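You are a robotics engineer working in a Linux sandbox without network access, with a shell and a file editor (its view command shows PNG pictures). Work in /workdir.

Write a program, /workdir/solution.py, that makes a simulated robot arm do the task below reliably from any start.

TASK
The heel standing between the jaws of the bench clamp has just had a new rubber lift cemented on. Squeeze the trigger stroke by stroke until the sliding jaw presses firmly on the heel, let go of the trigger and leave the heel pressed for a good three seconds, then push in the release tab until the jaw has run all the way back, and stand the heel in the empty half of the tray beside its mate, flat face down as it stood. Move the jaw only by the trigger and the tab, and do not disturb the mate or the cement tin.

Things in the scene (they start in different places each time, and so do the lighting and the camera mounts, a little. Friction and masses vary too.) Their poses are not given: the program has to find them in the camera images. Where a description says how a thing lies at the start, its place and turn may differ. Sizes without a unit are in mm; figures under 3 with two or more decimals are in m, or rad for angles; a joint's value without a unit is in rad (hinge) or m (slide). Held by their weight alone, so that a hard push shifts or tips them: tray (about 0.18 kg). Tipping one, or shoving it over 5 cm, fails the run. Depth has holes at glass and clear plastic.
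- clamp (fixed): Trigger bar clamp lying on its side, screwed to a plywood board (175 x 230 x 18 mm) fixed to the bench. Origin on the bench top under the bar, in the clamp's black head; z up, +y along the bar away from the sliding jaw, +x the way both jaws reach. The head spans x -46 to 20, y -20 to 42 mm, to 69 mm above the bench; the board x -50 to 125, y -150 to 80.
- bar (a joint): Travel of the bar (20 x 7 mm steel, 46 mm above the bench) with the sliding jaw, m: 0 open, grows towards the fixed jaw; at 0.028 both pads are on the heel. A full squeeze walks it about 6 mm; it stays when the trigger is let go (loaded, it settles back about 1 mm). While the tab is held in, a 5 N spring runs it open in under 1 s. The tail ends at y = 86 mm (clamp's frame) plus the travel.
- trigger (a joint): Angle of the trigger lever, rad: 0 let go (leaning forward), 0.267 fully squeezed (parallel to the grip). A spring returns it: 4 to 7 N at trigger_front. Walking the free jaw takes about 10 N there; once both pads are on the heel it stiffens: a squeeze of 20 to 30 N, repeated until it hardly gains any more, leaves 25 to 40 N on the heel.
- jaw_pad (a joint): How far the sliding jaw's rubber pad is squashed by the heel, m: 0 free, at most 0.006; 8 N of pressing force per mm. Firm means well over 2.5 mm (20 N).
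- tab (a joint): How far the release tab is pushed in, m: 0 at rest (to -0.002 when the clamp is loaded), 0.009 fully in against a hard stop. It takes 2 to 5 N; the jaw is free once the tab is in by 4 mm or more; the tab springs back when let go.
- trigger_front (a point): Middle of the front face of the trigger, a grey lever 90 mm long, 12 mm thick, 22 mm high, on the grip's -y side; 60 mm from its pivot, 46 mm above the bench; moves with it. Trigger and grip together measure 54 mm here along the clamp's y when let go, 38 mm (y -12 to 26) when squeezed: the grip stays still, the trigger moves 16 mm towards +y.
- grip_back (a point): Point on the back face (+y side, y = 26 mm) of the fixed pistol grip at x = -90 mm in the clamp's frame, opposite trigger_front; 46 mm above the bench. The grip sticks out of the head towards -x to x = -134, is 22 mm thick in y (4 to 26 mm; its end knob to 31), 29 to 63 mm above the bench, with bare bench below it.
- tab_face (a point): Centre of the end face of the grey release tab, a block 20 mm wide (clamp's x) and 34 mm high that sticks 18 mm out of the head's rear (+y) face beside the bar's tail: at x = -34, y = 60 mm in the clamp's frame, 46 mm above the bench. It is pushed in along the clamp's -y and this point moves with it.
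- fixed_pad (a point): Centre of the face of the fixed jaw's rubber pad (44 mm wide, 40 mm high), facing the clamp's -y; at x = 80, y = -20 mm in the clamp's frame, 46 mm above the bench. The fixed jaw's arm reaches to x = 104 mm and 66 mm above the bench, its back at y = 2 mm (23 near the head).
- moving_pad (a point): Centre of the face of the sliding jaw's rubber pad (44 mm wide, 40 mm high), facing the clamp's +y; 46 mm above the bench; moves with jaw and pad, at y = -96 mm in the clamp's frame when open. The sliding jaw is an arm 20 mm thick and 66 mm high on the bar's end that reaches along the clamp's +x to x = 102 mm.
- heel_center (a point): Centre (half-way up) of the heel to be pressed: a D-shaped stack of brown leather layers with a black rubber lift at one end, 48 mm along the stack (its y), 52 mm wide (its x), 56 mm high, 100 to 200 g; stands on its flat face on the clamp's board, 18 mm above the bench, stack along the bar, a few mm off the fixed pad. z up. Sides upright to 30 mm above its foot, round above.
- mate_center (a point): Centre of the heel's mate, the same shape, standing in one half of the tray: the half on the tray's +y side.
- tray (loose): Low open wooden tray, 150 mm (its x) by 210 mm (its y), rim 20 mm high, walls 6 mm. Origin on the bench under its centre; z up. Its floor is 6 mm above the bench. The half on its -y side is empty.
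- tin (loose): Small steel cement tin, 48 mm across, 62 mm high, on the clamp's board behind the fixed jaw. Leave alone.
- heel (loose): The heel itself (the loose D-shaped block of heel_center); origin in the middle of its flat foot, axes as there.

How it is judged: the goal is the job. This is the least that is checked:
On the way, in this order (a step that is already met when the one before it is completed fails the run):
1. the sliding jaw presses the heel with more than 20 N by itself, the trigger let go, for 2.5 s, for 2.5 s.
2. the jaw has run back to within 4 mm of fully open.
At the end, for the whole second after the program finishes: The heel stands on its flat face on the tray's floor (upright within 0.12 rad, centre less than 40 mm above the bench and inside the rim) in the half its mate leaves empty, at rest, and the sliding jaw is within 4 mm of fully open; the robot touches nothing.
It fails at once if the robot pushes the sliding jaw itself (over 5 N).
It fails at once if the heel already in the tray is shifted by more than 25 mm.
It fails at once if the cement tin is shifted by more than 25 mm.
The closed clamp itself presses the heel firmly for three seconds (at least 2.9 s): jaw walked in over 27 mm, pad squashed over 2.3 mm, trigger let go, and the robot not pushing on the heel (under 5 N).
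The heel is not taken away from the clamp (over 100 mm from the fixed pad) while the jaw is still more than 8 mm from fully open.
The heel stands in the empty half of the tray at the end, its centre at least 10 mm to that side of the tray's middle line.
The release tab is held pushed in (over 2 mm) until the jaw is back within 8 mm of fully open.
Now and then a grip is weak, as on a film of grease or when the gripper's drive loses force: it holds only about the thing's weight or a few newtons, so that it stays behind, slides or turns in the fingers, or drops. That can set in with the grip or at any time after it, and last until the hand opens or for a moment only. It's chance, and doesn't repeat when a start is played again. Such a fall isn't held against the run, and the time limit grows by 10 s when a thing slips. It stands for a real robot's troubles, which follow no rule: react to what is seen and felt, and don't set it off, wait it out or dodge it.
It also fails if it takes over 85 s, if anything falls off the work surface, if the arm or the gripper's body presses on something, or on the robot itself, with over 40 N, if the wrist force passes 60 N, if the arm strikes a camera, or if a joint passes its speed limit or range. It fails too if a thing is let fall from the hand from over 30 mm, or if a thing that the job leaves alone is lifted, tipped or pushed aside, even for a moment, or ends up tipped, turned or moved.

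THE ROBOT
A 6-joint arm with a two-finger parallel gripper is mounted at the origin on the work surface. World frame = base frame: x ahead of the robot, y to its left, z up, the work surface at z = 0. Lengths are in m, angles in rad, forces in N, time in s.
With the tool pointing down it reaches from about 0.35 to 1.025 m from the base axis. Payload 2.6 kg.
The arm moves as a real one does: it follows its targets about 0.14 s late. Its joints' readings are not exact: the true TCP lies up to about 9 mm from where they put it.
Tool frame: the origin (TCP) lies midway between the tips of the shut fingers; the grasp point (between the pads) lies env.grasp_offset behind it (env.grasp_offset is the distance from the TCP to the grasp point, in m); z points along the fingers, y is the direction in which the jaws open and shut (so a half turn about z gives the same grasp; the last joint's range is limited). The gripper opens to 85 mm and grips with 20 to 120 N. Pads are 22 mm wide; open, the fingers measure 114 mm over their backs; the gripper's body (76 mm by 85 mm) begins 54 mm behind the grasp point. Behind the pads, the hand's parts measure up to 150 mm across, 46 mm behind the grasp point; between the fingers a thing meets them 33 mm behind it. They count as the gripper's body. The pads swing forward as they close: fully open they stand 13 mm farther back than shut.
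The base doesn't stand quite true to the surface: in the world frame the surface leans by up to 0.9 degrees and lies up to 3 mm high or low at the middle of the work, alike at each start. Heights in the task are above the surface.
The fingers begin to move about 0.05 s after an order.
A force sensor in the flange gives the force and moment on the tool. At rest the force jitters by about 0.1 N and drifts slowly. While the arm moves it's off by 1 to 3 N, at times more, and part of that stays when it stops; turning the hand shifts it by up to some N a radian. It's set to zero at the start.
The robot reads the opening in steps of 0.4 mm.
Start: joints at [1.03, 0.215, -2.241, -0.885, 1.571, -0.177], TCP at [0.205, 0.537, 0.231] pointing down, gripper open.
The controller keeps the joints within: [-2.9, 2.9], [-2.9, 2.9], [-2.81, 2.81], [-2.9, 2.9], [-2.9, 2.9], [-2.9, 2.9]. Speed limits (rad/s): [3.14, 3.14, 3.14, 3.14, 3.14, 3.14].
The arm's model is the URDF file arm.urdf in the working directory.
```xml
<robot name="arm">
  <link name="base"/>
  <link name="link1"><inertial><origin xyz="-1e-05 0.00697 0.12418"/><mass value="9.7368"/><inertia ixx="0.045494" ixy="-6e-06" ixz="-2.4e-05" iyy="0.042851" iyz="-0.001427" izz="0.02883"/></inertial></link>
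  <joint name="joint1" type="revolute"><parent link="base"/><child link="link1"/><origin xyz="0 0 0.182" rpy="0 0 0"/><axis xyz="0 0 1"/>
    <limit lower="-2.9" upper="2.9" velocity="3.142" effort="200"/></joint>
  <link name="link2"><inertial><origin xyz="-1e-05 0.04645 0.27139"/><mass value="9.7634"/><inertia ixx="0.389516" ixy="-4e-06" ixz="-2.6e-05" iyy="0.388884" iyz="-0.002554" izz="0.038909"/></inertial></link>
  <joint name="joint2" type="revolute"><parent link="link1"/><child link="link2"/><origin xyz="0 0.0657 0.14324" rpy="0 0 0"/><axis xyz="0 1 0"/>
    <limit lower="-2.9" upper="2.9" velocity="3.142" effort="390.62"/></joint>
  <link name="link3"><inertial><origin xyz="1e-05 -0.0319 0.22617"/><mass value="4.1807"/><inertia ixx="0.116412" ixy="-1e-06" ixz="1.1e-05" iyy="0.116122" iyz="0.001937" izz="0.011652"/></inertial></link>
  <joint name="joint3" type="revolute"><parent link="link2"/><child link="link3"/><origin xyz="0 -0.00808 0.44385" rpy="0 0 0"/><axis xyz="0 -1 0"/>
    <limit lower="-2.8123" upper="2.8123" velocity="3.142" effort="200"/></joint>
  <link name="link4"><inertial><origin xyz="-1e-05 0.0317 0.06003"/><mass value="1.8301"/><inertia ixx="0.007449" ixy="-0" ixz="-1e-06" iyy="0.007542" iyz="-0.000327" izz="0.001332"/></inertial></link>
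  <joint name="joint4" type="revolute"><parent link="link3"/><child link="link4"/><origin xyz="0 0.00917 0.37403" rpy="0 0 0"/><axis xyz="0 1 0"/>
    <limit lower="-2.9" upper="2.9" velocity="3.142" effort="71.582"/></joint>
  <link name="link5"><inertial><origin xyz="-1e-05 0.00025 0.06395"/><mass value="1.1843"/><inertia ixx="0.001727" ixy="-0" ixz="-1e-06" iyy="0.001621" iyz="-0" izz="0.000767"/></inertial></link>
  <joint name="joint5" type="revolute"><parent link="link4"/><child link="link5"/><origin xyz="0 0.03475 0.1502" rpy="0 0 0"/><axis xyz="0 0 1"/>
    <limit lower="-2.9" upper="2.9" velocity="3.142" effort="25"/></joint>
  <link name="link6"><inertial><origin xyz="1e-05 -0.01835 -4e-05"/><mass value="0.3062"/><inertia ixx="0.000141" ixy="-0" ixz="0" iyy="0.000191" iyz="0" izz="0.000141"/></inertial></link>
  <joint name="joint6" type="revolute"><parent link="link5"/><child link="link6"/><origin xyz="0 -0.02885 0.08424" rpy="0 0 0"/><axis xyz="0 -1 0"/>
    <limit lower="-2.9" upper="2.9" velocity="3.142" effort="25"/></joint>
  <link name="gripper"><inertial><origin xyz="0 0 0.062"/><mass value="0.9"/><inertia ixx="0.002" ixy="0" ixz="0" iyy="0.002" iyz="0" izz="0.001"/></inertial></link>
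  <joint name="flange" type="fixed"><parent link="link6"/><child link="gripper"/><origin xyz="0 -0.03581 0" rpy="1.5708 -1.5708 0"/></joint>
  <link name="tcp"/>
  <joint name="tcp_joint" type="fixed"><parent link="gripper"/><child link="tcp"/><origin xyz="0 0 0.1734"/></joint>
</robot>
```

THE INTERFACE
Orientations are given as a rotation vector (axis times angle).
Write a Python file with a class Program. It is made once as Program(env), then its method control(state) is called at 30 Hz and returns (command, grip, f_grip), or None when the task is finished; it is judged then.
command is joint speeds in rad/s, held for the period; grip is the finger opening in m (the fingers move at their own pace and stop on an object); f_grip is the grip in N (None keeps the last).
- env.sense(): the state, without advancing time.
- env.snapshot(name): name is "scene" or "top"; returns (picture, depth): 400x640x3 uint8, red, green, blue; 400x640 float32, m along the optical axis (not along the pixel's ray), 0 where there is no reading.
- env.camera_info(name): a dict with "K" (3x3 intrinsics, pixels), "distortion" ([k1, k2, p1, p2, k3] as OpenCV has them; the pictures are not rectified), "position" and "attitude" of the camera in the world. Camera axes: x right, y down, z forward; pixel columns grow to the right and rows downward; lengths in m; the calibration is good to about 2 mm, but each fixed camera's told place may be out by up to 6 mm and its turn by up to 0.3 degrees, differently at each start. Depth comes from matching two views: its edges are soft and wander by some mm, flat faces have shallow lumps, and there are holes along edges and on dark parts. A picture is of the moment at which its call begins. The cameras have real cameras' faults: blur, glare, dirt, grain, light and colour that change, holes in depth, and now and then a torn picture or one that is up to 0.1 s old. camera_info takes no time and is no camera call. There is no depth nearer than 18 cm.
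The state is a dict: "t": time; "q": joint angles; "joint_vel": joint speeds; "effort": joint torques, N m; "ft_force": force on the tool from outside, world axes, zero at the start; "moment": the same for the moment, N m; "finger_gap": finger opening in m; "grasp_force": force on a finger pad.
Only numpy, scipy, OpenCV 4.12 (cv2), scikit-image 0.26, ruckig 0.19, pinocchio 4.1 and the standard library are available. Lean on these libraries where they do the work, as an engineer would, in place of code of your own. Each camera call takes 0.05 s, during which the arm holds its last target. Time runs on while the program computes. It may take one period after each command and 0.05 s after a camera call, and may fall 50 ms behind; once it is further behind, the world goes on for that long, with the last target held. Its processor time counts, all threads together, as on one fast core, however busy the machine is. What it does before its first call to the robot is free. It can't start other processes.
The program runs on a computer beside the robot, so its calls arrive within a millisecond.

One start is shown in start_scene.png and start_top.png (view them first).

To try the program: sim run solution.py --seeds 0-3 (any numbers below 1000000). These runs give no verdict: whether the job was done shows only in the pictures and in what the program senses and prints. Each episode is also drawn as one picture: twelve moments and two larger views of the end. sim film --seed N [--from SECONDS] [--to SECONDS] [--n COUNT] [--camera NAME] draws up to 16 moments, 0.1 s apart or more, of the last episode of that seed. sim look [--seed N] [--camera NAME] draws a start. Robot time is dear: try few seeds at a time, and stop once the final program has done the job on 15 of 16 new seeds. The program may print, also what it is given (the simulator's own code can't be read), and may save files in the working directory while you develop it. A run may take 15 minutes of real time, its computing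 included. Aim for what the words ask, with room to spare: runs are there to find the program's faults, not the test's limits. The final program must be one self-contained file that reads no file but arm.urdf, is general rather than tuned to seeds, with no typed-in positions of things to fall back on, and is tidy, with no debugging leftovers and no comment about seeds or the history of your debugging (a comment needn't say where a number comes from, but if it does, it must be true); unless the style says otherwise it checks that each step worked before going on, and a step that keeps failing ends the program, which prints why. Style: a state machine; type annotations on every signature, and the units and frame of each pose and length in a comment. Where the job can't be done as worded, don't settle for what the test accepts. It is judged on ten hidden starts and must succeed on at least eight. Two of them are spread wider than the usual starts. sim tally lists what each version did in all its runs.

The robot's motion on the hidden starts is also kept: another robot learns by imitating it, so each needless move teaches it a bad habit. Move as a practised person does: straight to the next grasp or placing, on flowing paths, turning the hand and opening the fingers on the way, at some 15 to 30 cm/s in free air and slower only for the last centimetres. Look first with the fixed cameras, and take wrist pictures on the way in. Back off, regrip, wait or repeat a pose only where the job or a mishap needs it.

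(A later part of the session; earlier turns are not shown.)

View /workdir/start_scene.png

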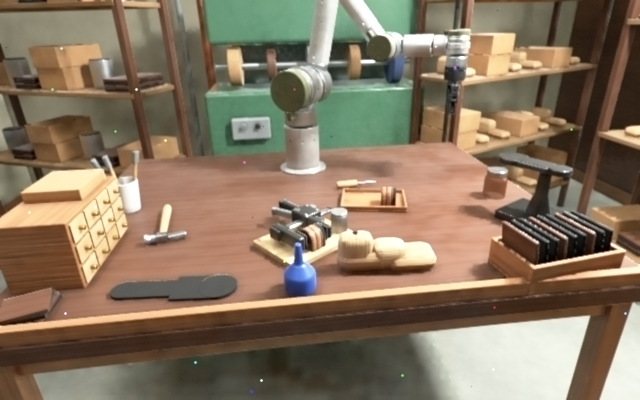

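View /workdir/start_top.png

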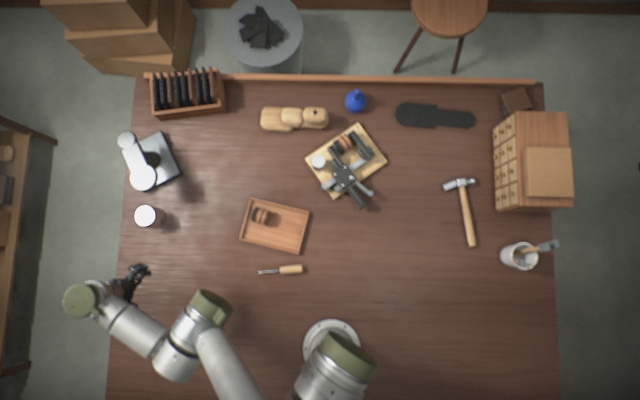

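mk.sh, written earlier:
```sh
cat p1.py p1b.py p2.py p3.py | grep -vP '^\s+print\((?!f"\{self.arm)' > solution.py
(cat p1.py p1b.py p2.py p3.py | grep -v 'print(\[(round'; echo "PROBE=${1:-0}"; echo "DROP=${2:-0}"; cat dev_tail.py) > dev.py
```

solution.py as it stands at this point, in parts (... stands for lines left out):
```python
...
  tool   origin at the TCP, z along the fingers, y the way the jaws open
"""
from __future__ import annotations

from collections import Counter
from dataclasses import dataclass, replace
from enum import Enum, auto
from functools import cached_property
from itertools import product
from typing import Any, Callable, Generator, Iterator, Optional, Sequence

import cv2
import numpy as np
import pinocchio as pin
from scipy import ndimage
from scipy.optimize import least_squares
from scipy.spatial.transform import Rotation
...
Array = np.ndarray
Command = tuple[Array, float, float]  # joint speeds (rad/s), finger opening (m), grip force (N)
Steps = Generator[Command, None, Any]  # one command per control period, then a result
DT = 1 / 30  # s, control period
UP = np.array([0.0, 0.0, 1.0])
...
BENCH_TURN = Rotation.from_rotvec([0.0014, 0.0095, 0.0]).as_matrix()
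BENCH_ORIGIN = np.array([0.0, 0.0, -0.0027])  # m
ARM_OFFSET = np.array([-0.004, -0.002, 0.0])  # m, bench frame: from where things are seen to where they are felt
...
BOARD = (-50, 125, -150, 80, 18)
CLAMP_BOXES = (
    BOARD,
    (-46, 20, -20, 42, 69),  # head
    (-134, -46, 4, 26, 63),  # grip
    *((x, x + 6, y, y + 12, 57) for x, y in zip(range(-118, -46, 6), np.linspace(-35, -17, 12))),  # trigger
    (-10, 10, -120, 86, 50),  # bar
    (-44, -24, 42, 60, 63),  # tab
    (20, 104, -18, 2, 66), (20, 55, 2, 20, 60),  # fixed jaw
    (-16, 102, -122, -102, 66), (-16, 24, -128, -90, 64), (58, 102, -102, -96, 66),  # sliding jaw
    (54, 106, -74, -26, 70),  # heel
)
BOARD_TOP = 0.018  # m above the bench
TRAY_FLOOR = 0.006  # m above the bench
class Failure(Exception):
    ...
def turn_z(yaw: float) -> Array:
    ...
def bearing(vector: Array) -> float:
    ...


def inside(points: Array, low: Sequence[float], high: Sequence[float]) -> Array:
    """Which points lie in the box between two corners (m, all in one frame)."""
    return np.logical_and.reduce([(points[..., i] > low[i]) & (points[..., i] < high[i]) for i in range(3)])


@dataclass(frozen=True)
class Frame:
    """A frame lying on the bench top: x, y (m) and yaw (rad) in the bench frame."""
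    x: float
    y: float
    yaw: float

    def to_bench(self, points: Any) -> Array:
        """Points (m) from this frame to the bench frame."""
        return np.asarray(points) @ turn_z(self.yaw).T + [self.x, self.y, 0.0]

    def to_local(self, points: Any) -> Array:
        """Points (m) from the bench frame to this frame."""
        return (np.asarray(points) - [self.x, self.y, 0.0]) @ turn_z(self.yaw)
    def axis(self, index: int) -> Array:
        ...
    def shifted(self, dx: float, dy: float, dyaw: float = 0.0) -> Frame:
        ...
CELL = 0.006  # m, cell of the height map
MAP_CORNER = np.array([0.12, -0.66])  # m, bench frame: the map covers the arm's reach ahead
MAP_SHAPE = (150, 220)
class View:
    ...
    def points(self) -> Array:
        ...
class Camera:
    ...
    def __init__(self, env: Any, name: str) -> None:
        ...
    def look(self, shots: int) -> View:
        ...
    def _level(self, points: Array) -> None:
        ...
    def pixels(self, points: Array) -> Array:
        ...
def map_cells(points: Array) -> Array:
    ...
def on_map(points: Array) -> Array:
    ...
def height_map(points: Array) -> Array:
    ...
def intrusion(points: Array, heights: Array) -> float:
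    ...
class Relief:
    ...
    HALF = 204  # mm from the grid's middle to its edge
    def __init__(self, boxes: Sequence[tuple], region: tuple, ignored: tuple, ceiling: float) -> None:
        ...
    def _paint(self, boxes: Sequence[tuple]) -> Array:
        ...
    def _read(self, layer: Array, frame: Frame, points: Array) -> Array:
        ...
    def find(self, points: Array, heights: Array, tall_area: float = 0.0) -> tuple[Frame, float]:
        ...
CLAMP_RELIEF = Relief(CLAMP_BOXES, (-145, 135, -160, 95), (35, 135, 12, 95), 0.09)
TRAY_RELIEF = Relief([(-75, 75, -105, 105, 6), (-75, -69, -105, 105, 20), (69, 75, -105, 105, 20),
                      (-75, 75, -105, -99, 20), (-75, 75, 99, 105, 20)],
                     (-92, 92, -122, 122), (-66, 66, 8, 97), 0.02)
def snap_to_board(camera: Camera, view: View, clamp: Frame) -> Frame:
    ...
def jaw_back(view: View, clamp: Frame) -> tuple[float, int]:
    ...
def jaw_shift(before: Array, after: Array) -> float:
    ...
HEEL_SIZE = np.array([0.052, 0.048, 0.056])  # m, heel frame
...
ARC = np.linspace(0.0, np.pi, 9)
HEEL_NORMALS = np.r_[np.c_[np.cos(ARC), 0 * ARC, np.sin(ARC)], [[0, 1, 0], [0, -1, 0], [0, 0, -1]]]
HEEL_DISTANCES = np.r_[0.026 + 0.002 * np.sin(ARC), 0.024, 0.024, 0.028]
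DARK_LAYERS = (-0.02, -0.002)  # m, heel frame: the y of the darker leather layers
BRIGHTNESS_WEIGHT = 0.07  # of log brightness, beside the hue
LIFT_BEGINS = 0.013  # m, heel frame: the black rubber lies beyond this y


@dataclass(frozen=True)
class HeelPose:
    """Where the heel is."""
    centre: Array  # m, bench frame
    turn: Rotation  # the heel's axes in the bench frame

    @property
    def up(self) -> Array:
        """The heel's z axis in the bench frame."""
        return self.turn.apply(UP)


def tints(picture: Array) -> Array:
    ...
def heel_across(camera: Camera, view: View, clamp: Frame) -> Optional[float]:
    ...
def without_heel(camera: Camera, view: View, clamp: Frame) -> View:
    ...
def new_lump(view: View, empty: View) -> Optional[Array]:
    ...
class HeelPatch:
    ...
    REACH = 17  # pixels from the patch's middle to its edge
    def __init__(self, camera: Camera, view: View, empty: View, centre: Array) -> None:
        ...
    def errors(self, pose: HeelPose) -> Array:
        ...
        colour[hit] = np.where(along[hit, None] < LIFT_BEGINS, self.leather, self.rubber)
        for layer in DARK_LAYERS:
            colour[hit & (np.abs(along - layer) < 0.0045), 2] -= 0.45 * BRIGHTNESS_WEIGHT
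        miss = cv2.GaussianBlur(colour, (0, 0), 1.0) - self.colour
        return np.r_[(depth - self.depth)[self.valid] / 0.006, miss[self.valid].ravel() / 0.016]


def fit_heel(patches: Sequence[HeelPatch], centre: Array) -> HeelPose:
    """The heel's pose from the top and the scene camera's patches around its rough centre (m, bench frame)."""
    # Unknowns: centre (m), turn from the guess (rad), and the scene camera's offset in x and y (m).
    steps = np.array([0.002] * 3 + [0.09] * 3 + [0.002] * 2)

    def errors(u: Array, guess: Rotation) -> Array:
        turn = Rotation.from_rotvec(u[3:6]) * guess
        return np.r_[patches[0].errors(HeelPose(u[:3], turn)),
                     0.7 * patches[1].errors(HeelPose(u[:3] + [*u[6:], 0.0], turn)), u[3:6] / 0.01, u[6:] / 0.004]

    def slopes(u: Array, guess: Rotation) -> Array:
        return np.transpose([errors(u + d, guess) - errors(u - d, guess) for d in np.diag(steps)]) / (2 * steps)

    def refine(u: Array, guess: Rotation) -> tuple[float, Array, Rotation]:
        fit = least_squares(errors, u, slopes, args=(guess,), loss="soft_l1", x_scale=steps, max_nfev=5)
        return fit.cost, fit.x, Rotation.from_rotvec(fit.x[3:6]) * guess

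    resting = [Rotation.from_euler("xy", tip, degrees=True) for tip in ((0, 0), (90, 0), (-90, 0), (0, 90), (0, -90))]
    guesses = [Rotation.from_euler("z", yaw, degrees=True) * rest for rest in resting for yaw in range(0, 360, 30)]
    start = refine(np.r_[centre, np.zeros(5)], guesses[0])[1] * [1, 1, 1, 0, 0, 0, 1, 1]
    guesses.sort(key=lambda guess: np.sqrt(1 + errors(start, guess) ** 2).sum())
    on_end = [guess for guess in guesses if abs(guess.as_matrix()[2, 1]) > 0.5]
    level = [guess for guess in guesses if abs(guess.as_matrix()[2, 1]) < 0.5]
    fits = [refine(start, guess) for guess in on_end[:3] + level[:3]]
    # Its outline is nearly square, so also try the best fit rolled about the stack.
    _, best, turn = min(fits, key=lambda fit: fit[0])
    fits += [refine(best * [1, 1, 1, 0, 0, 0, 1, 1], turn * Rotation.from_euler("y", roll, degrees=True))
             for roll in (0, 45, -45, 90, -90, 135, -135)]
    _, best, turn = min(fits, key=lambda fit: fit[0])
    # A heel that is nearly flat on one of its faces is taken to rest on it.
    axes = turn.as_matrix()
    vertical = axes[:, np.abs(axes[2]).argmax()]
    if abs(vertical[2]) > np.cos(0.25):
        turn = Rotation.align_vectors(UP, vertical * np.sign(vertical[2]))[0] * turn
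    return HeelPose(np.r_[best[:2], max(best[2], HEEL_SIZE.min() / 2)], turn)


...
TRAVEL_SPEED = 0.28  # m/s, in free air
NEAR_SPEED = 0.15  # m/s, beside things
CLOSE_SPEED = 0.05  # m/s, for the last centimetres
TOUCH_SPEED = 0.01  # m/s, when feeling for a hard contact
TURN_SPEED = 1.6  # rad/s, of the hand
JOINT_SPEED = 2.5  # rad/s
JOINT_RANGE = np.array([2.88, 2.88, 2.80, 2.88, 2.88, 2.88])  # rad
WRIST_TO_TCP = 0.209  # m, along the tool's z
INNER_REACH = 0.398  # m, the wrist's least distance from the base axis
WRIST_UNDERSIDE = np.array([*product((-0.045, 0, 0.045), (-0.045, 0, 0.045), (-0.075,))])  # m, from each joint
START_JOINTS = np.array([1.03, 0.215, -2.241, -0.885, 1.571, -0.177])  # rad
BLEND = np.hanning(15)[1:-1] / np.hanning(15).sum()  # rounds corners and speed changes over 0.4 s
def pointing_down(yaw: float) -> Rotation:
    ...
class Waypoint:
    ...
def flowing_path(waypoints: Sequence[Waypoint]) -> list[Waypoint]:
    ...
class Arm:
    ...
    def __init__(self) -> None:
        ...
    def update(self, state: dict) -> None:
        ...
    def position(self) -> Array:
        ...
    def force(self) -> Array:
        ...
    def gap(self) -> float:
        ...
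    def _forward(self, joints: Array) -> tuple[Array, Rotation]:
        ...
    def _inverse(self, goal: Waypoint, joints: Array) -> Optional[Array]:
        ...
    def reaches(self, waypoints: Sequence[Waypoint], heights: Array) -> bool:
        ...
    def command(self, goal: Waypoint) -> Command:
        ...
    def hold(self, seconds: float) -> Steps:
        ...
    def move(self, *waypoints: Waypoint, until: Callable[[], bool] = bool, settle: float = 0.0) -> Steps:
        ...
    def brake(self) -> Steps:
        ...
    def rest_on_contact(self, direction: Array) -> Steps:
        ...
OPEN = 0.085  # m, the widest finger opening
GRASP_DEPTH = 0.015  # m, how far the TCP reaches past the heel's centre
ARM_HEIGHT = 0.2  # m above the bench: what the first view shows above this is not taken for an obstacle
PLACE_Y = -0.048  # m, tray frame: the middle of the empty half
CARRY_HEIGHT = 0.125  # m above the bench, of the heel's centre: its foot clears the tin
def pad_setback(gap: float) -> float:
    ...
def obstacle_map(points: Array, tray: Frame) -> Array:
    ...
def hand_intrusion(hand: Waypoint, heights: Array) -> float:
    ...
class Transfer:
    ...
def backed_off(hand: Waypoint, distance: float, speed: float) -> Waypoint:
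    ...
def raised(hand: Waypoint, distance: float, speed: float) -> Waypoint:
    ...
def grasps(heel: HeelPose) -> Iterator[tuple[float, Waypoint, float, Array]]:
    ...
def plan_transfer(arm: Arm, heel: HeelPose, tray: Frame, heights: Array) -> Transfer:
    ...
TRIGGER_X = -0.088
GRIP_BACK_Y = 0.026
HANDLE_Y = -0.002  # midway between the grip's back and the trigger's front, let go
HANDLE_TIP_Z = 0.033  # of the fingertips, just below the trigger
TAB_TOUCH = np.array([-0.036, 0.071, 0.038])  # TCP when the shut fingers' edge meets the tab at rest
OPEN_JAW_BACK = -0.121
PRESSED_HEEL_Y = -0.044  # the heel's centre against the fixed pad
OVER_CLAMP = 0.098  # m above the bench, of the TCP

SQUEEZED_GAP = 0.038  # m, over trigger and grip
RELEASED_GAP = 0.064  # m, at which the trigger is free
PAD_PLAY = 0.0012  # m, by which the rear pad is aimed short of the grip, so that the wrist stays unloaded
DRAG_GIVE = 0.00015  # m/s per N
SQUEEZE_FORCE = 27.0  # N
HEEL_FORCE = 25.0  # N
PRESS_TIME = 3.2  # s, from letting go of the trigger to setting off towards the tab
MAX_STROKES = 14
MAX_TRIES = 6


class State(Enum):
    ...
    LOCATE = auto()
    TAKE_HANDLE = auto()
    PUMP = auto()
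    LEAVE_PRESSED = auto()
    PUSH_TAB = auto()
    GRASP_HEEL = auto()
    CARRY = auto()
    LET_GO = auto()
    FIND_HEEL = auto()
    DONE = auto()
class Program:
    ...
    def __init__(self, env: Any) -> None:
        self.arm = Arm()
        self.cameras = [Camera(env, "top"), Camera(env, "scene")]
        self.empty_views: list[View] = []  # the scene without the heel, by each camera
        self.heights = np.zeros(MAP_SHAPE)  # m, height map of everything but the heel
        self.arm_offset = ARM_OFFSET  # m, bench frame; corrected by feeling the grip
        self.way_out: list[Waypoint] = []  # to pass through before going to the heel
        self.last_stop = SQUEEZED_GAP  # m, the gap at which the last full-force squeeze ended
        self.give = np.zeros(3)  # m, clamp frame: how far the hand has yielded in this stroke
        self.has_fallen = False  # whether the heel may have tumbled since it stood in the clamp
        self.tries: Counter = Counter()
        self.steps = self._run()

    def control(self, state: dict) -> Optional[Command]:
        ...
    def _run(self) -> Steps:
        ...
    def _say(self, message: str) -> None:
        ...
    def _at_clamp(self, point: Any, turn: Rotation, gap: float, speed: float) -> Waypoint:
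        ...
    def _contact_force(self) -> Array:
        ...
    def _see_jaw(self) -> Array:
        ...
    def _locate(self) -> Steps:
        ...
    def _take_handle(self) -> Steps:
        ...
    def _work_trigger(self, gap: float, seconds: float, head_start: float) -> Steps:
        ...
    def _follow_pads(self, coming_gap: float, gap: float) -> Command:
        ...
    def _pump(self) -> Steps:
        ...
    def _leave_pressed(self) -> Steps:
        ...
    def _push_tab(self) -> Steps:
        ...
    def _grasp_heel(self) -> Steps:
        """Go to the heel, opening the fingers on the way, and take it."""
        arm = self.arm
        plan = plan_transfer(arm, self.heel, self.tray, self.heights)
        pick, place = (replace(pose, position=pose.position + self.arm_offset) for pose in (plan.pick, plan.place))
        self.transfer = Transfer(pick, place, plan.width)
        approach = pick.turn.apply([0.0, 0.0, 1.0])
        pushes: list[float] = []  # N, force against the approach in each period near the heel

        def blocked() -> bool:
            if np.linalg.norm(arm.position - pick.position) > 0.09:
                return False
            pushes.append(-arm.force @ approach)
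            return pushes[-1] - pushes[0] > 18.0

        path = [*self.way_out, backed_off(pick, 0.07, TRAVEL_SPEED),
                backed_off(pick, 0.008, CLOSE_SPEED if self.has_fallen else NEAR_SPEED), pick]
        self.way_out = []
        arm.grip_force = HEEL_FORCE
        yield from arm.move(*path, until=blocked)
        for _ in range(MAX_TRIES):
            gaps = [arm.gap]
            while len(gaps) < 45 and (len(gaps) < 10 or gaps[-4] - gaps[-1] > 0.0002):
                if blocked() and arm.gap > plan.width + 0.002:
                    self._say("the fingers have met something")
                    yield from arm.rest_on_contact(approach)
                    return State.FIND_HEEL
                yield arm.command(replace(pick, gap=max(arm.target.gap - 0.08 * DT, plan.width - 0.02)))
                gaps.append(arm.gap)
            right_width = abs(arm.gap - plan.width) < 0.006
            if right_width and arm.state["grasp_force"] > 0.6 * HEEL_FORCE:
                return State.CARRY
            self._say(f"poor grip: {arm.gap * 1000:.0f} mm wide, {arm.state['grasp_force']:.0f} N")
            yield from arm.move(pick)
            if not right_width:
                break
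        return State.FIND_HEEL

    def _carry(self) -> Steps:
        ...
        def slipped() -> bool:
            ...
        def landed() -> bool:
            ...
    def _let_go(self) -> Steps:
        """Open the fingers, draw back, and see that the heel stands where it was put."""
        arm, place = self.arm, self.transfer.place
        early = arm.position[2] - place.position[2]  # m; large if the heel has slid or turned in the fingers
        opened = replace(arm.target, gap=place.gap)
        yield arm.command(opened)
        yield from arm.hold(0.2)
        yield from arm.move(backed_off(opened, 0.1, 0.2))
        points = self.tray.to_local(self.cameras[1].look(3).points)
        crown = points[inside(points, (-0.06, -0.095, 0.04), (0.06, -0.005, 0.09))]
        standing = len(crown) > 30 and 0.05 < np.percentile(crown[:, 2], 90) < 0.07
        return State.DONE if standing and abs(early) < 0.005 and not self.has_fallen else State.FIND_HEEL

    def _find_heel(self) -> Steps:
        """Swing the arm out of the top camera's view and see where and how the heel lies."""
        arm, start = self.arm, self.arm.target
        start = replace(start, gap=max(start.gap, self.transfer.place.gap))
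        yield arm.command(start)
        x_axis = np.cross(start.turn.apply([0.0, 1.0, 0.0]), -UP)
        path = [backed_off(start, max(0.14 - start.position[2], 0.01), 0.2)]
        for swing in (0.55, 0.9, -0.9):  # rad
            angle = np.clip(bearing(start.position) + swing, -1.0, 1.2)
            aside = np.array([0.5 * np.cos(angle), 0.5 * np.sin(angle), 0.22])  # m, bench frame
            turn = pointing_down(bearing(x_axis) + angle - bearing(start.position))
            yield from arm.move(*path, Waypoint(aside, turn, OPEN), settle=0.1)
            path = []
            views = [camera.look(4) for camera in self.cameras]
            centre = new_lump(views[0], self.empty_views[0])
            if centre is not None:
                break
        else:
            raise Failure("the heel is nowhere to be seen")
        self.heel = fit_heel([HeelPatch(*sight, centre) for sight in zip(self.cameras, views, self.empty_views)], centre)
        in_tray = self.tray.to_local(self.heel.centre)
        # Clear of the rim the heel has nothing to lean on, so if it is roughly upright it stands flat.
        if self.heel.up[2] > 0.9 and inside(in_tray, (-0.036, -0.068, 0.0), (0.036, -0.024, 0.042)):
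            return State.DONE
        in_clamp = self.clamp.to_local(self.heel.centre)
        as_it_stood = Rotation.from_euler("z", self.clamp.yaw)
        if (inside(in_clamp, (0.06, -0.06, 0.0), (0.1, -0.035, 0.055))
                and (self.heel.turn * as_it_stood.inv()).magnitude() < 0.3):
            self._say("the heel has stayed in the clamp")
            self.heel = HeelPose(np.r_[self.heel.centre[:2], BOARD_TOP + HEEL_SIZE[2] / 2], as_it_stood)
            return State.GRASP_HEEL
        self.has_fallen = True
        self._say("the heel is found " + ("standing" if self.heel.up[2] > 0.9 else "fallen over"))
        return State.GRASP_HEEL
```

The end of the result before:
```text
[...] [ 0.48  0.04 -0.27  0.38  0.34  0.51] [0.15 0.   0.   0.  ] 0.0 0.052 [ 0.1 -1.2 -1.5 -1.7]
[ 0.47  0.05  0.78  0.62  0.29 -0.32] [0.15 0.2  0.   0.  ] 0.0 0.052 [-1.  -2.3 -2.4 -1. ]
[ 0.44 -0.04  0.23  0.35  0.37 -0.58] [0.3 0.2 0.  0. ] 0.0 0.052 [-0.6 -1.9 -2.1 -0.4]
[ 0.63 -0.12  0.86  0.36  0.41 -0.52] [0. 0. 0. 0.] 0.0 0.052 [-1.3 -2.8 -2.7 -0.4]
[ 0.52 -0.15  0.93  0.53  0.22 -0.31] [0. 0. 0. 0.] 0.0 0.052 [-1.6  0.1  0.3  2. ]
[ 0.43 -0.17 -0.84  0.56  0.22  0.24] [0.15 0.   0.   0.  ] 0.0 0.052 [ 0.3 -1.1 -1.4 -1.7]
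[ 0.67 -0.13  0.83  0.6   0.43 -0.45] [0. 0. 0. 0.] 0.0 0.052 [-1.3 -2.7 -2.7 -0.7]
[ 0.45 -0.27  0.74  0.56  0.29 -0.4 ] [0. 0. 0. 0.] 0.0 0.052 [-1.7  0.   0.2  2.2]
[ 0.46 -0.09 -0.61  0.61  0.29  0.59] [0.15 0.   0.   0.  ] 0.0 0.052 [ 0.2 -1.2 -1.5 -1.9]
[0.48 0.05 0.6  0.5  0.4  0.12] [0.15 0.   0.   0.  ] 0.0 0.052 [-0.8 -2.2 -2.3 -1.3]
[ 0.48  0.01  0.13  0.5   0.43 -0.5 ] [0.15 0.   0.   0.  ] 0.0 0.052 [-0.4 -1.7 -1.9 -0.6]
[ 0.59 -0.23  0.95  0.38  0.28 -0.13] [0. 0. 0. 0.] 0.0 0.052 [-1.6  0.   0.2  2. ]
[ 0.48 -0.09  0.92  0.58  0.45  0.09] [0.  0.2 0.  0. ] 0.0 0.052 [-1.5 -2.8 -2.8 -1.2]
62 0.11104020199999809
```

```bash
cd /workdir; python3 -c "
import cv2,numpy as np
a=[cv2.resize(cv2.imread('pics/film_25_%d.png'%i)[850:960,890:1080],None,fx=4,fy=4,interpolation=cv2.INTER_CUBIC) for i in range(15,19)]
cv2.imwrite('pics/b.png',np.vstack([np.hstack(a[:2]),np.hstack(a[2:])]))"
```

View /workdir/pics/b.png

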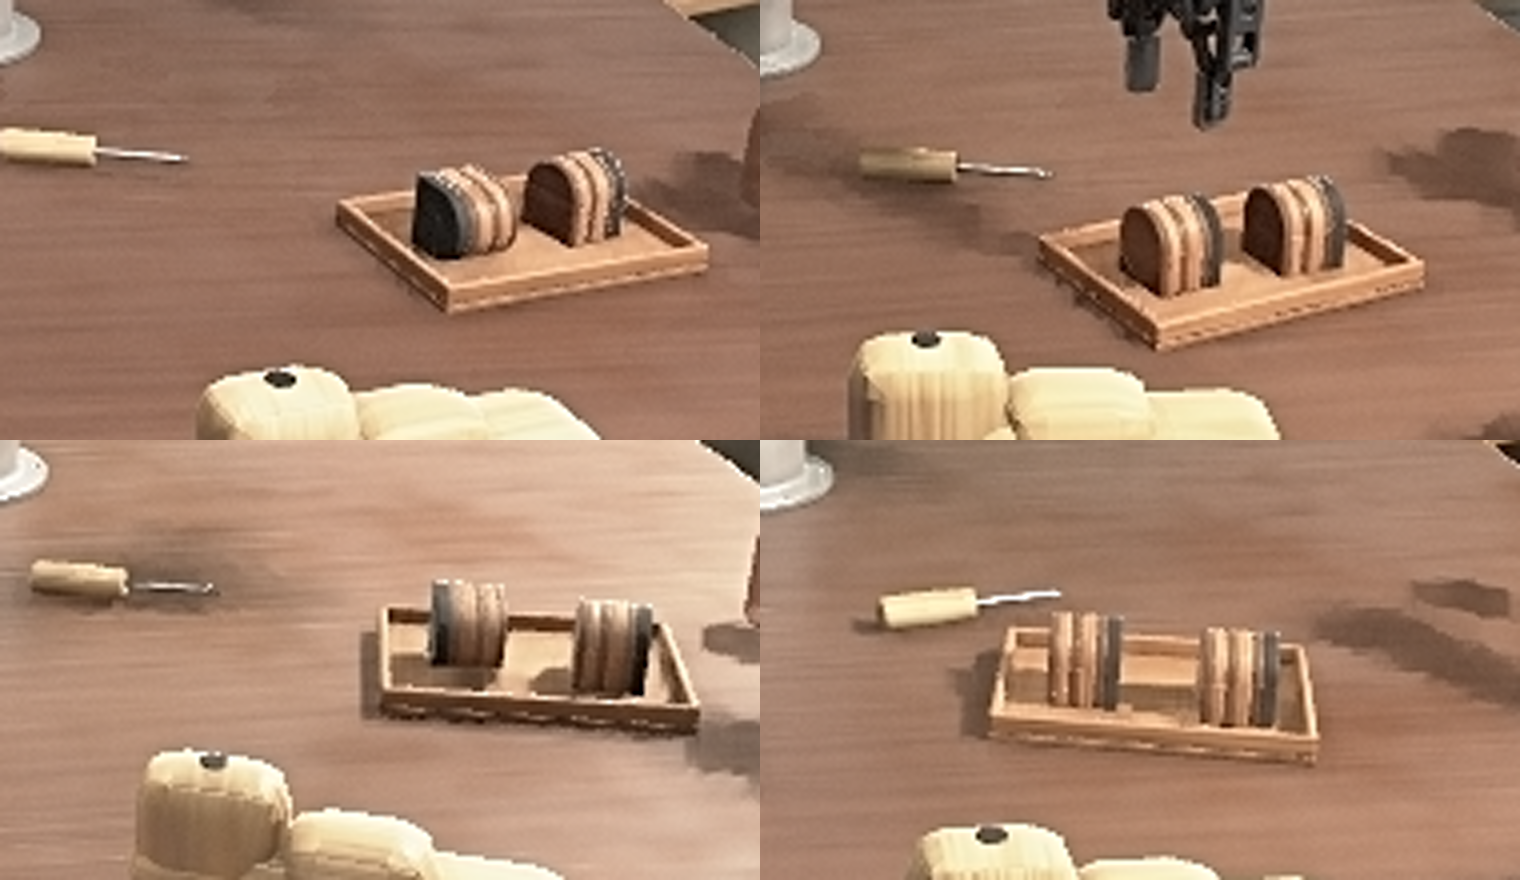

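```bash
cd /workdir; python3 - <<'E'
s=open('p1b.py').read()
s=s.replace("centre: Array) -> HeelPose:","centre: Array, felt: Optional[Felt]) -> HeelPose:")
s=s.replace('''around its rough centre (m, bench frame)."""
''','''around its rough centre (m, bench frame).

    The cameras hardly tell standing from lying, so the pose must also agree with what the fingers felt.
    """
''')
s=s.replace("        return np.r_[patches[0].errors(HeelPose(u[:3], turn)),","        askew = 1 - abs(turn.as_matrix()[:, felt.axis] @ felt.direction) if felt else 0.0\n        return np.r_[1000 * askew, patches[0].errors(HeelPose(u[:3], turn)),")
s=s.replace("    start = refine(np.r_[centre, np.zeros(5)], guesses[0])[1] * [1, 1, 1, 0, 0, 0, 1, 1]\n    guesses.sort(key=lambda guess: np.sqrt(1 + errors(start, guess) ** 2).sum())\n",
"    start = np.r_[centre, np.zeros(5)]\n    start = refine(start, min(guesses[::3], key=partial(misfit, start)))[1] * [1, 1, 1, 0, 0, 0, 1, 1]\n    guesses.sort(key=partial(misfit, start))\n")
s=s.replace("    def slopes(","    def misfit(u: Array, guess: Rotation) -> float:\n        return float(np.sqrt(1 + errors(u, guess) ** 2).sum())\n\n    def slopes(")
s=s.replace("def tints",'''@dataclass(frozen=True)
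class Felt:
    """Which of the heel's axes lay between the pads, by its width, when it was put down."""
    axis: int
    direction: Array  # unit, bench frame


def tints''')
open('p1b.py','w').write(s)
s=open('p1.py').read().replace("import cached_property","import cached_property, partial");open('p1.py','w').write(s)
s=open('p3.py').read()
s=s.replace("        self.tries: Counter","        self.felt: Optional[Felt] = None\n        self.tries: Counter")
s=s.replace("        opened = replace(","        self.felt = Felt(int(np.abs(HEEL_SIZE - PAD_SQUASH - arm.gap).argmin()), place.turn.apply([0.0, 1.0, 0.0]))\n        opened = replace(")
s=s.replace("SQUEEZE_FORCE = 27","PAD_SQUASH = 0.0005  # m, by which a gripped thing reads narrower than it is\nSQUEEZE_FORCE = 27")
s=s.replace("        self.way_out = []\n        arm.grip","        self.way_out, self.felt = [], None\n        arm.grip")
s=s.replace("        self.heel = fit_heel([HeelPatch(*sight, centre) for sight in zip(self.cameras, views, self.empty_views)], centre)","        patches = [HeelPatch(*sight, centre) for sight in zip(self.cameras, views, self.empty_views)]\n        self.heel = fit_heel(patches, centre, self.felt)")
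s=s.replace("        return State.DONE if standing and abs(early) < 0.005 and not self.has_fallen else","        as_planned = abs(early) < 0.005 and self.felt.axis == 0 and not self.has_fallen\n        return State.DONE if standing and as_planned else")
open('p3.py','w').write(s)
E
sh mk.sh 0 1; sim run dev.py --seeds 15,17; python3 -c "
import cv2,numpy as np,glob,os
fs=sorted(glob.glob('pics/film*'),key=os.path.getmtime)[-2:]
cv2.imwrite('pics/b.png',np.hstack([cv2.resize(cv2.imread(f)[850:960,890:1080],None,fx=4,fy=4,interpolation=cv2.INTER_CUBIC) for f in sorted(fs)]))"; sed -n '/- the job/,$p' solution.py; awk 'length>120' solution.py
```

View /workdir/pics/b.png

```text
seed 15: ran (32.56 s, 1.69 s of it while the program computed)
  peaks (forces smoothed over 0.04 s; joint_speed as a share of its limit): {'wrist_N': 8.03, 'joint_speed': 0.49}
  printed:
    across 0.0815 0.005451755554209263 0.002934330397657201
    drop at 0.5604944732620921
      7.3 s  the heel has slipped from the fingers
    heel [-0.049 -0.138  0.024] [-0.114  0.341  0.024] [[-0.0, 0.16, 0.99], [0.0, -0.99, 0.16], [1.0, 0.0, 0.0]]
      9.4 s  the heel is found fallen over
    early -0.004578643278182835 0.055198000000000004
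    crown 165 0.055040154135612335
    heel [ 0.006 -0.047  0.031] [-0.088  0.445  0.031] [[0.0, 0.16, 0.99], [0.0, -0.99, 0.16], [1.0, 0.0, -0.0]]
     19.9 s  the heel is found fallen over
    early 0.02499661011286585 0.049408
    crown 141 0.055649629721008564
    heel [ 0.003 -0.051  0.03 ] [-0.09  0.44  0.03] [[0.42, 0.91, -0.0], [-0.91, 0.42, 0.0], [0.0, 0.0, 1.0]]
     30.3 s  done: the heel stands in the tray
    key 320595 [ 0.574 -0.111 -0.046  0.489  0.382  0.243]
seed 17: ran (18.1 s, 0.58 s of it while the program computed)
  peaks (forces smoothed over 0.04 s; joint_speed as a share of its limit): {'wrist_N': 7.88, 'joint_speed': 0.25}
  printed:
    across 0.0775 0.005488696972841971 0.002759014567407522
      5.7 s  the heel has slipped from the fingers
    heel [ 0.234 -0.59   0.045] [ 0.072 -0.055  0.045] [[1.0, 0.08, 0.0], [-0.08, 1.0, -0.0], [-0.0, -0.0, 1.0]]
      7.8 s  the heel has stayed in the clamp
    early 0.0006344404853629235 0.051338
    crown 126 0.05756220919227112
     16.6 s  done: the heel stands in the tray
    key 351045 [ 0.489 -0.182 -0.098  0.486  0.387 -0.268]
seed 15 drawn, picture: /workdir/pics/film_27_15.png
seed 17 drawn, picture: /workdir/pics/film_27_17.png
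2 run
# ---------------------------------------------------------------- the job

# Places on the clamp: m, clamp frame.
TRIGGER_X = -0.088
GRIP_BACK_Y = 0.026
HANDLE_Y = -0.002  # midway between the grip's back and the trigger's front, let go
HANDLE_TIP_Z = 0.033  # of the fingertips, just below the trigger
TAB_TOUCH = np.array([-0.036, 0.071, 0.038])  # TCP when the shut fingers' edge meets the tab at rest
OPEN_JAW_BACK = -0.121
PRESSED_HEEL_Y = -0.044  # the heel's centre against the fixed pad
OVER_CLAMP = 0.098  # m above the bench, of the TCP

SQUEEZED_GAP = 0.038  # m, over trigger and grip
RELEASED_GAP = 0.064  # m, at which the trigger is free
PAD_PLAY = 0.0012  # m, by which the rear pad is aimed short of the grip, so that the wrist stays unloaded
DRAG_GIVE = 0.00015  # m/s per N
PAD_SQUASH = 0.0005  # m, by which a gripped thing reads narrower than it is
SQUEEZE_FORCE = 27.0  # N
HEEL_FORCE = 25.0  # N
PRESS_TIME = 3.2  # s, from letting go of the trigger to setting off towards the tab
MAX_STROKES = 14
MAX_TRIES = 6


class State(Enum):
    """The steps of the job."""
    LOCATE = auto()
    TAKE_HANDLE = auto()
    PUMP = auto()
    LEAVE_PRESSED = auto()
    PUSH_TAB = auto()
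    GRASP_HEEL = auto()
    CARRY = auto()
    LET_GO = auto()
    FIND_HEEL = auto()
    DONE = auto()


class Program:
    """The state machine. Each state is a generator that yields commands and returns the next state."""

    clamp: Frame  # as the top camera sees it
    tray: Frame  # as the top camera sees it
    heel: HeelPose  # as the top camera sees it
    transfer: Transfer
    first_jaw: Array  # jaw_back by each camera at the start
    closed_jaw: Array  # the same with the heel pressed
    grip_back: float  # m, clamp frame: the y at which the arm feels the grip's back
    free_force: Array  # N, bench frame: the force sensor's reading out of contact

    def __init__(self, env: Any) -> None:
        self.arm = Arm()
        self.cameras = [Camera(env, "top"), Camera(env, "scene")]
        self.empty_views: list[View] = []  # the scene without the heel, by each camera
        self.heights = np.zeros(MAP_SHAPE)  # m, height map of everything but the heel
        self.arm_offset = ARM_OFFSET  # m, bench frame; corrected by feeling the grip
        self.way_out: list[Waypoint] = []  # to pass through before going to the heel
        self.last_stop = SQUEEZED_GAP  # m, the gap at which the last full-force squeeze ended
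        self.give = np.zeros(3)  # m, clamp frame: how far the hand has yielded in this stroke
        self.has_fallen = False  # whether the heel may have tumbled since it stood in the clamp
        self.felt: Optional[Felt] = None
        self.tries: Counter = Counter()
        self.steps = self._run()

    def control(self, state: dict) -> Optional[Command]:
        """The command for this period, or None when the program has ended."""
        self.arm.update(state)
        return next(self.steps, None)

    def _run(self) -> Steps:
        handlers = {
            State.LOCATE: self._locate, State.TAKE_HANDLE: self._take_handle, State.PUMP: self._pump,
            State.LEAVE_PRESSED: self._leave_pressed, State.PUSH_TAB: self._push_tab,
            State.GRASP_HEEL: self._grasp_heel, State.CARRY: self._carry, State.LET_GO: self._let_go,
            State.FIND_HEEL: self._find_heel}
        state = State.LOCATE
        try:
            while state is not State.DONE:
                self.tries[state] += 1
                if self.tries[state] > MAX_TRIES:
                    raise Failure(f"it has been tried {MAX_TRIES} times")
                state = yield from handlers[state]()
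            self._say("done: the heel stands in the tray")
        except Failure as reason:
            self._say(f"giving up at {state.name}: {reason}")

    def _say(self, message: str) -> None:
        print(f"{self.arm.state['t']:5.1f} s  {message}")

    def _at_clamp(self, point: Any, turn: Rotation, gap: float, speed: float) -> Waypoint:
        """A waypoint with the TCP at a point (m, clamp frame)."""
        return Waypoint(self.clamp.to_bench(point) + self.arm_offset, turn, gap, speed)

    def _contact_force(self) -> Array:
        """Force of contact on the tool: N, clamp frame."""
        return (self.arm.force - self.free_force) @ turn_z(self.clamp.yaw)

    def _see_jaw(self) -> Array:
        """jaw_back by each camera, one row each."""
        return np.array([jaw_back(camera.look(3), self.clamp) for camera in self.cameras])

    def _locate(self) -> Steps:
        """Find the clamp and the tray."""
        views = [camera.look(3) for camera in self.cameras]
        top, view = self.cameras[0], views[0]
        heights = height_map(view.points)
        clamp, clamp_error = CLAMP_RELIEF.find(view.points, heights)
        self.tray, tray_error = TRAY_RELIEF.find(view.points, heights, tall_area=0.001)
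        if clamp_error > 0.01 or tray_error > 0.005:
            self._say("the clamp or the tray was not recognised")
            yield from self.arm.hold(DT)
            return State.LOCATE
        self.clamp = snap_to_board(top, view, snap_to_board(top, view, clamp))
        self.first_jaw = np.array([jaw_back(first, self.clamp) for first in views])
        self.empty_views = [without_heel(*sight, self.clamp) for sight in zip(self.cameras, views)]
        self.heights = obstacle_map(self.empty_views[0].points, self.tray)
        across = heel_across(top, view, self.clamp)
        if across is None:
            self._say("no heel is seen between the jaws")
            return State.LOCATE
        centre = [across, PRESSED_HEEL_Y, BOARD_TOP + HEEL_SIZE[2] / 2]  # m, clamp frame
        self.heel = HeelPose(self.clamp.to_bench(centre), Rotation.from_euler("z", self.clamp.yaw))
        return State.TAKE_HANDLE

    def _take_handle(self) -> Steps:
        """Straddle trigger and grip, and close until a finger feels the grip's back."""
        arm = self.arm
        for tilt, flip in product((0.0, 0.15, 0.3, 0.45), (0.0, np.pi)):  # a tilt reaches nearer the base
            turn = Rotation.from_rotvec(tilt * self.clamp.axis(1)) * pointing_down(self.clamp.yaw + flip)
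            path = [self._at_clamp([TRIGGER_X, HANDLE_Y, z], turn, OPEN, speed) for z, speed in
                    ((OVER_CLAMP, TRAVEL_SPEED), (HANDLE_TIP_Z - pad_setback(0.056), NEAR_SPEED))]
            if arm.reaches(path, self.heights):
                break
        else:
            raise Failure("the trigger is out of reach")
        arm.grip_force = SQUEEZE_FORCE
        yield from arm.move(*path, settle=0.1)
        self.free_force = arm.force
        while arm.target.gap > 0.02:
            sideways = self._contact_force()[1]
            # grasp_force is the mean of both pads' forces and the wrist feels their difference.
            if arm.state["grasp_force"] > 1.0 and arm.state["grasp_force"] + sideways / 2 > 3.0:
                self.grip_back = self.clamp.to_local(arm.position)[1] + arm.gap / 2
                return State.PUMP
            give = min(sideways + 14.0, 0.0) * 0.001 * DT * self.clamp.axis(1)  # to a trigger at its stop
            closing = 0.08 if arm.target.gap > 0.072 else 0.03  # m/s
            yield arm.command(replace(arm.target, position=arm.target.position + give,
                                      gap=arm.target.gap - closing * DT))
        self._say("the fingers did not feel the grip")
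        yield from arm.move(replace(arm.target, gap=OPEN), settle=0.3)
        return State.TAKE_HANDLE

    def _work_trigger(self, gap: float, seconds: float, head_start: float) -> Steps:
        """Take the fingers to a gap (m), moving the hand so that the rear pad stays put on the grip.

        The fingers answer sooner than the arm, which therefore gets a head start (s).
        """
        arm, start = self.arm, self.arm.target.gap
        ticks, finger_delay = round(seconds / DT), round(head_start / DT)
        ramp = start + (gap - start) * (1 - np.cos(np.linspace(0, np.pi, ticks + 1)[1:])) / 2
        for ahead, now in zip(np.r_[ramp, [gap] * finger_delay], np.r_[[start] * finger_delay, ramp]):
            yield self._follow_pads(ahead, now)

    def _follow_pads(self, coming_gap: float, gap: float) -> Command:
        """Command a gap (m) and put the hand where it belongs for the gap that is coming (m)."""
        arm = self.arm
        # As the squeeze nears its full force the fingers stall, and the hand must not run on.
        on_trigger = arm.state["grasp_force"] - self._contact_force()[1] / 2  # N
        lead = np.interp(on_trigger, [0.5 * SQUEEZE_FORCE, 0.8 * SQUEEZE_FORCE], [0.018, 0.0])  # m
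        span = max(coming_gap, arm.gap - lead, self.last_stop)  # m
        # The hand gives way to the pads' drag across the squeeze, and comes back once they are free.
        if arm.state["grasp_force"] > 3.0:
            self.give = np.clip(self.give + DRAG_GIVE * DT * self._contact_force() * [1, 0, 1], -0.003, 0.003)
        else:
            self.give = 0.7 * self.give
        tips = self.give + [TRIGGER_X + ARM_OFFSET @ self.clamp.axis(0), self.grip_back + PAD_PLAY - span / 2, HANDLE_TIP_Z]
        tcp = self.clamp.to_bench(tips) + arm.target.turn.apply([0, 0, pad_setback(span)])  # m, bench frame
        return arm.command(replace(arm.target, position=tcp, gap=gap))

    def _pump(self) -> Steps:
        """Squeeze stroke by stroke until a full-force squeeze stops short and gains no more."""
        arm, shut = self.arm, SQUEEZED_GAP - 0.005
        for stroke in range(1, MAX_STROKES + 1):
            yield from self._work_trigger(shut, 0.6, 0.13)
            gaps = [arm.gap]
            while len(gaps) < 20 and (len(gaps) < 4 or gaps[-4] - gaps[-1] > 0.0002):
                yield self._follow_pads(shut, shut)
                gaps.append(arm.gap)
            stop, firm = arm.gap, arm.state["grasp_force"] > 0.7 * SQUEEZE_FORCE
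            if firm:
                self.grip_back = self.clamp.to_local(arm.position)[1] + stop / 2
            yield from self._work_trigger(RELEASED_GAP, 0.4, 0.07)
            if firm and stop > SQUEEZED_GAP + 0.003 and abs(stop - self.last_stop) < 0.0013:
                along = self.clamp.axis(1)
                self.arm_offset = ARM_OFFSET + (self.grip_back - GRIP_BACK_Y - ARM_OFFSET @ along) * along
                self._say(f"the trigger gains no more after {stroke} strokes")
                return State.LEAVE_PRESSED
            if firm:
                self.last_stop = stop
        raise Failure(f"the trigger has not stiffened after {MAX_STROKES} strokes")

    def _leave_pressed(self) -> Steps:
        """Go to the tab while the cement sets, and see that the jaw is on the heel."""
        arm, began = self.arm, self.arm.state["t"]
        ready = TAB_TOUCH + [0.0, 0.012, 0.0]  # m, clamp frame
        clear = [self._at_clamp([TRIGGER_X, HANDLE_Y, z], arm.target.turn, 0.078, speed) for z, speed in
                 ((HANDLE_TIP_Z - 0.004, 0.03), (0.08, NEAR_SPEED))]
        for tilt, quarter in product((0.0, 0.2), (np.pi / 2, -np.pi / 2)):
            turn = Rotation.from_rotvec(tilt * self.clamp.axis(1)) * pointing_down(self.clamp.yaw + quarter)
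            path = [*clear, self._at_clamp([*ready[:2], OVER_CLAMP], turn, 0.0, TRAVEL_SPEED),
                    self._at_clamp(ready, turn, 0.0, NEAR_SPEED)]
            if arm.reaches(path, self.heights):
                break
        else:
            raise Failure("the release tab is out of reach")
        yield from arm.move(*path)
        self.closed_jaw = self._see_jaw()
        travel = self.first_jaw[0, 0] - OPEN_JAW_BACK + jaw_shift(self.first_jaw, self.closed_jaw)
        if travel < 0.022:
            self._say(f"the jaw has only moved {travel * 1000:.0f} mm")
            yield from arm.move(path[-2])
            return State.TAKE_HANDLE
        self._say(f"the jaw stands {travel * 1000:.0f} mm in")
        yield from arm.hold(DT)
        yield from arm.hold(began + PRESS_TIME - arm.state["t"])
        self.free_force = arm.force
        return State.PUSH_TAB

    def _push_tab(self) -> Steps:
        """Push the tab to its stop with the shut fingers and keep it there until the jaw is seen open."""
        arm, turn = self.arm, self.arm.target.turn
        stop_force = 6.0 + 3.0 * self.tries[State.PUSH_TAB]  # N
        path = [self._at_clamp(TAB_TOUCH - [0, depth, 0], turn, 0.0, speed)
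                for depth, speed in ((0.003, 0.04), (0.014, TOUCH_SPEED))]
        if self.tries[State.PUSH_TAB] > 1:
            del path[0]
        at_stop = yield from arm.move(*path, until=lambda: self._contact_force()[1] > stop_force)
        yield from arm.rest_on_contact(-self.clamp.axis(1))
        yield from arm.hold(0.6)
        run_back = -jaw_shift(self.closed_jaw, self._see_jaw())
        self._say(f"the jaw has run back {run_back * 1000:.0f} mm")
        # With the tab felt at its stop for this long, the camera only has to confirm it coarsely.
        if run_back < (0.024 if at_stop else 0.029):
            return State.PUSH_TAB
        self.way_out = [self._at_clamp(TAB_TOUCH + [0, 0.008, 0.002], turn, 0.0, 0.1),
                        self._at_clamp([*TAB_TOUCH[:2] + [0, 0.008], OVER_CLAMP], turn, 0.0, 0.2)]
        return State.GRASP_HEEL

    def _grasp_heel(self) -> Steps:
        """Go to the heel, opening the fingers on the way, and take it."""
        arm = self.arm
        plan = plan_transfer(arm, self.heel, self.tray, self.heights)
        pick, place = (replace(pose, position=pose.position + self.arm_offset) for pose in (plan.pick, plan.place))
        self.transfer = Transfer(pick, place, plan.width)
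        approach = pick.turn.apply([0.0, 0.0, 1.0])
        pushes: list[float] = []  # N, force against the approach in each period near the heel

        def blocked() -> bool:
            if np.linalg.norm(arm.position - pick.position) > 0.09:
                return False
            pushes.append(-arm.force @ approach)
            return pushes[-1] - pushes[0] > 18.0

        path = [*self.way_out, backed_off(pick, 0.07, TRAVEL_SPEED),
                backed_off(pick, 0.008, CLOSE_SPEED if self.has_fallen else NEAR_SPEED), pick]
        self.way_out, self.felt = [], None
        arm.grip_force = HEEL_FORCE
        yield from arm.move(*path, until=blocked)
        for _ in range(MAX_TRIES):
            gaps = [arm.gap]
            while len(gaps) < 45 and (len(gaps) < 10 or gaps[-4] - gaps[-1] > 0.0002):
                if blocked() and arm.gap > plan.width + 0.002:
                    self._say("the fingers have met something")
                    yield from arm.rest_on_contact(approach)
                    return State.FIND_HEEL
                yield arm.command(replace(pick, gap=max(arm.target.gap - 0.08 * DT, plan.width - 0.02)))
                gaps.append(arm.gap)
            right_width = abs(arm.gap - plan.width) < 0.006
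            if right_width and arm.state["grasp_force"] > 0.6 * HEEL_FORCE:
                return State.CARRY
            self._say(f"poor grip: {arm.gap * 1000:.0f} mm wide, {arm.state['grasp_force']:.0f} N")
            yield from arm.move(pick)
            if not right_width:
                break
        return State.FIND_HEEL

    def _carry(self) -> Steps:
        """Lift the heel, take it to the tray and lower it until the floor is felt."""
        arm, held = self.arm, self.arm.gap
        pick, place = arm.target, replace(self.transfer.place, gap=self.arm.target.gap)
        height = max(CARRY_HEIGHT - GRASP_DEPTH, pick.position[2] + 0.04)  # m above the bench, of the TCP
        off_pad = replace(pick, position=pick.position - 0.004 * self.clamp.axis(1))
        path = [raised(off_pad, 0.012, 0.1), raised(off_pad, height - pick.position[2], 0.2),
                raised(place, height - place.position[2], TRAVEL_SPEED), raised(place, 0.022, 0.2),
                raised(place, 0.005, CLOSE_SPEED), raised(place, -0.012, TOUCH_SPEED)]
        lifts: list[float] = []  # N, upward force on the tool during the last of the way down

        def slipped() -> bool:
            return arm.gap < held - 0.008

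        def landed() -> bool:
            away = arm.position - place.position
            if np.hypot(*away[:2]) > 0.02 or away[2] > 0.06:
                return False
            lifts.append(arm.force[2])
            return away[2] < 0.03 and lifts[-1] - np.median(lifts[-15:]) > 3.5

        stopped = yield from arm.move(*path, until=lambda: slipped() or landed())
        if slipped():
            self._say("the heel has slipped from the fingers")
            yield from arm.brake()
            return State.FIND_HEEL
        if not stopped:
            self._say("the tray's floor was not felt")
        yield from arm.rest_on_contact(-UP)
        return State.LET_GO

    def _let_go(self) -> Steps:
        """Open the fingers, draw back, and see that the heel stands where it was put."""
        arm, place = self.arm, self.transfer.place
        early = arm.position[2] - place.position[2]  # m; large if the heel has slid or turned in the fingers
        self.felt = Felt(int(np.abs(HEEL_SIZE - PAD_SQUASH - arm.gap).argmin()), place.turn.apply([0.0, 1.0, 0.0]))
        opened = replace(arm.target, gap=place.gap)
        yield arm.command(opened)
        yield from arm.hold(0.2)
        yield from arm.move(backed_off(opened, 0.1, 0.2))
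        points = self.tray.to_local(self.cameras[1].look(3).points)
        crown = points[inside(points, (-0.06, -0.095, 0.04), (0.06, -0.005, 0.09))]
        standing = len(crown) > 30 and 0.05 < np.percentile(crown[:, 2], 90) < 0.07
        as_planned = abs(early) < 0.005 and self.felt.axis == 0 and not self.has_fallen
        return State.DONE if standing and as_planned else State.FIND_HEEL

    def _find_heel(self) -> Steps:
        """Swing the arm out of the top camera's view and see where and how the heel lies."""
        arm, start = self.arm, self.arm.target
        start = replace(start, gap=max(start.gap, self.transfer.place.gap))
        yield arm.command(start)
        x_axis = np.cross(start.turn.apply([0.0, 1.0, 0.0]), -UP)
        path = [backed_off(start, max(0.14 - start.position[2], 0.01), 0.2)]
        for swing in (0.55, 0.9, -0.9):  # rad
            angle = np.clip(bearing(start.position) + swing, -1.0, 1.2)
            aside = np.array([0.5 * np.cos(angle), 0.5 * np.sin(angle), 0.22])  # m, bench frame
            turn = pointing_down(bearing(x_axis) + angle - bearing(start.position))
            yield from arm.move(*path, Waypoint(aside, turn, OPEN), settle=0.1)
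            path = []
            views = [camera.look(4) for camera in self.cameras]
            centre = new_lump(views[0], self.empty_views[0])
            if centre is not None:
                break
        else:
            raise Failure("the heel is nowhere to be seen")
        patches = [HeelPatch(*sight, centre) for sight in zip(self.cameras, views, self.empty_views)]
        self.heel = fit_heel(patches, centre, self.felt)
        in_tray = self.tray.to_local(self.heel.centre)
        # Clear of the rim the heel has nothing to lean on, so if it is roughly upright it stands flat.
        if self.heel.up[2] > 0.9 and inside(in_tray, (-0.036, -0.068, 0.0), (0.036, -0.024, 0.042)):
            return State.DONE
        in_clamp = self.clamp.to_local(self.heel.centre)
        as_it_stood = Rotation.from_euler("z", self.clamp.yaw)
        if (inside(in_clamp, (0.06, -0.06, 0.0), (0.1, -0.035, 0.055))
                and (self.heel.turn * as_it_stood.inv()).magnitude() < 0.3):
            self._say("the heel has stayed in the clamp")
            self.heel = HeelPose(np.r_[self.heel.centre[:2], BOARD_TOP + HEEL_SIZE[2] / 2], as_it_stood)
            return State.GRASP_HEEL
        self.has_fallen = True
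        self._say("the heel is found " + ("standing" if self.heel.up[2] > 0.9 else "fallen over"))
        return State.GRASP_HEEL
        tips = self.give + [TRIGGER_X + ARM_OFFSET @ self.clamp.axis(0), self.grip_back + PAD_PLAY - span / 2, HANDLE_TIP_Z]
```

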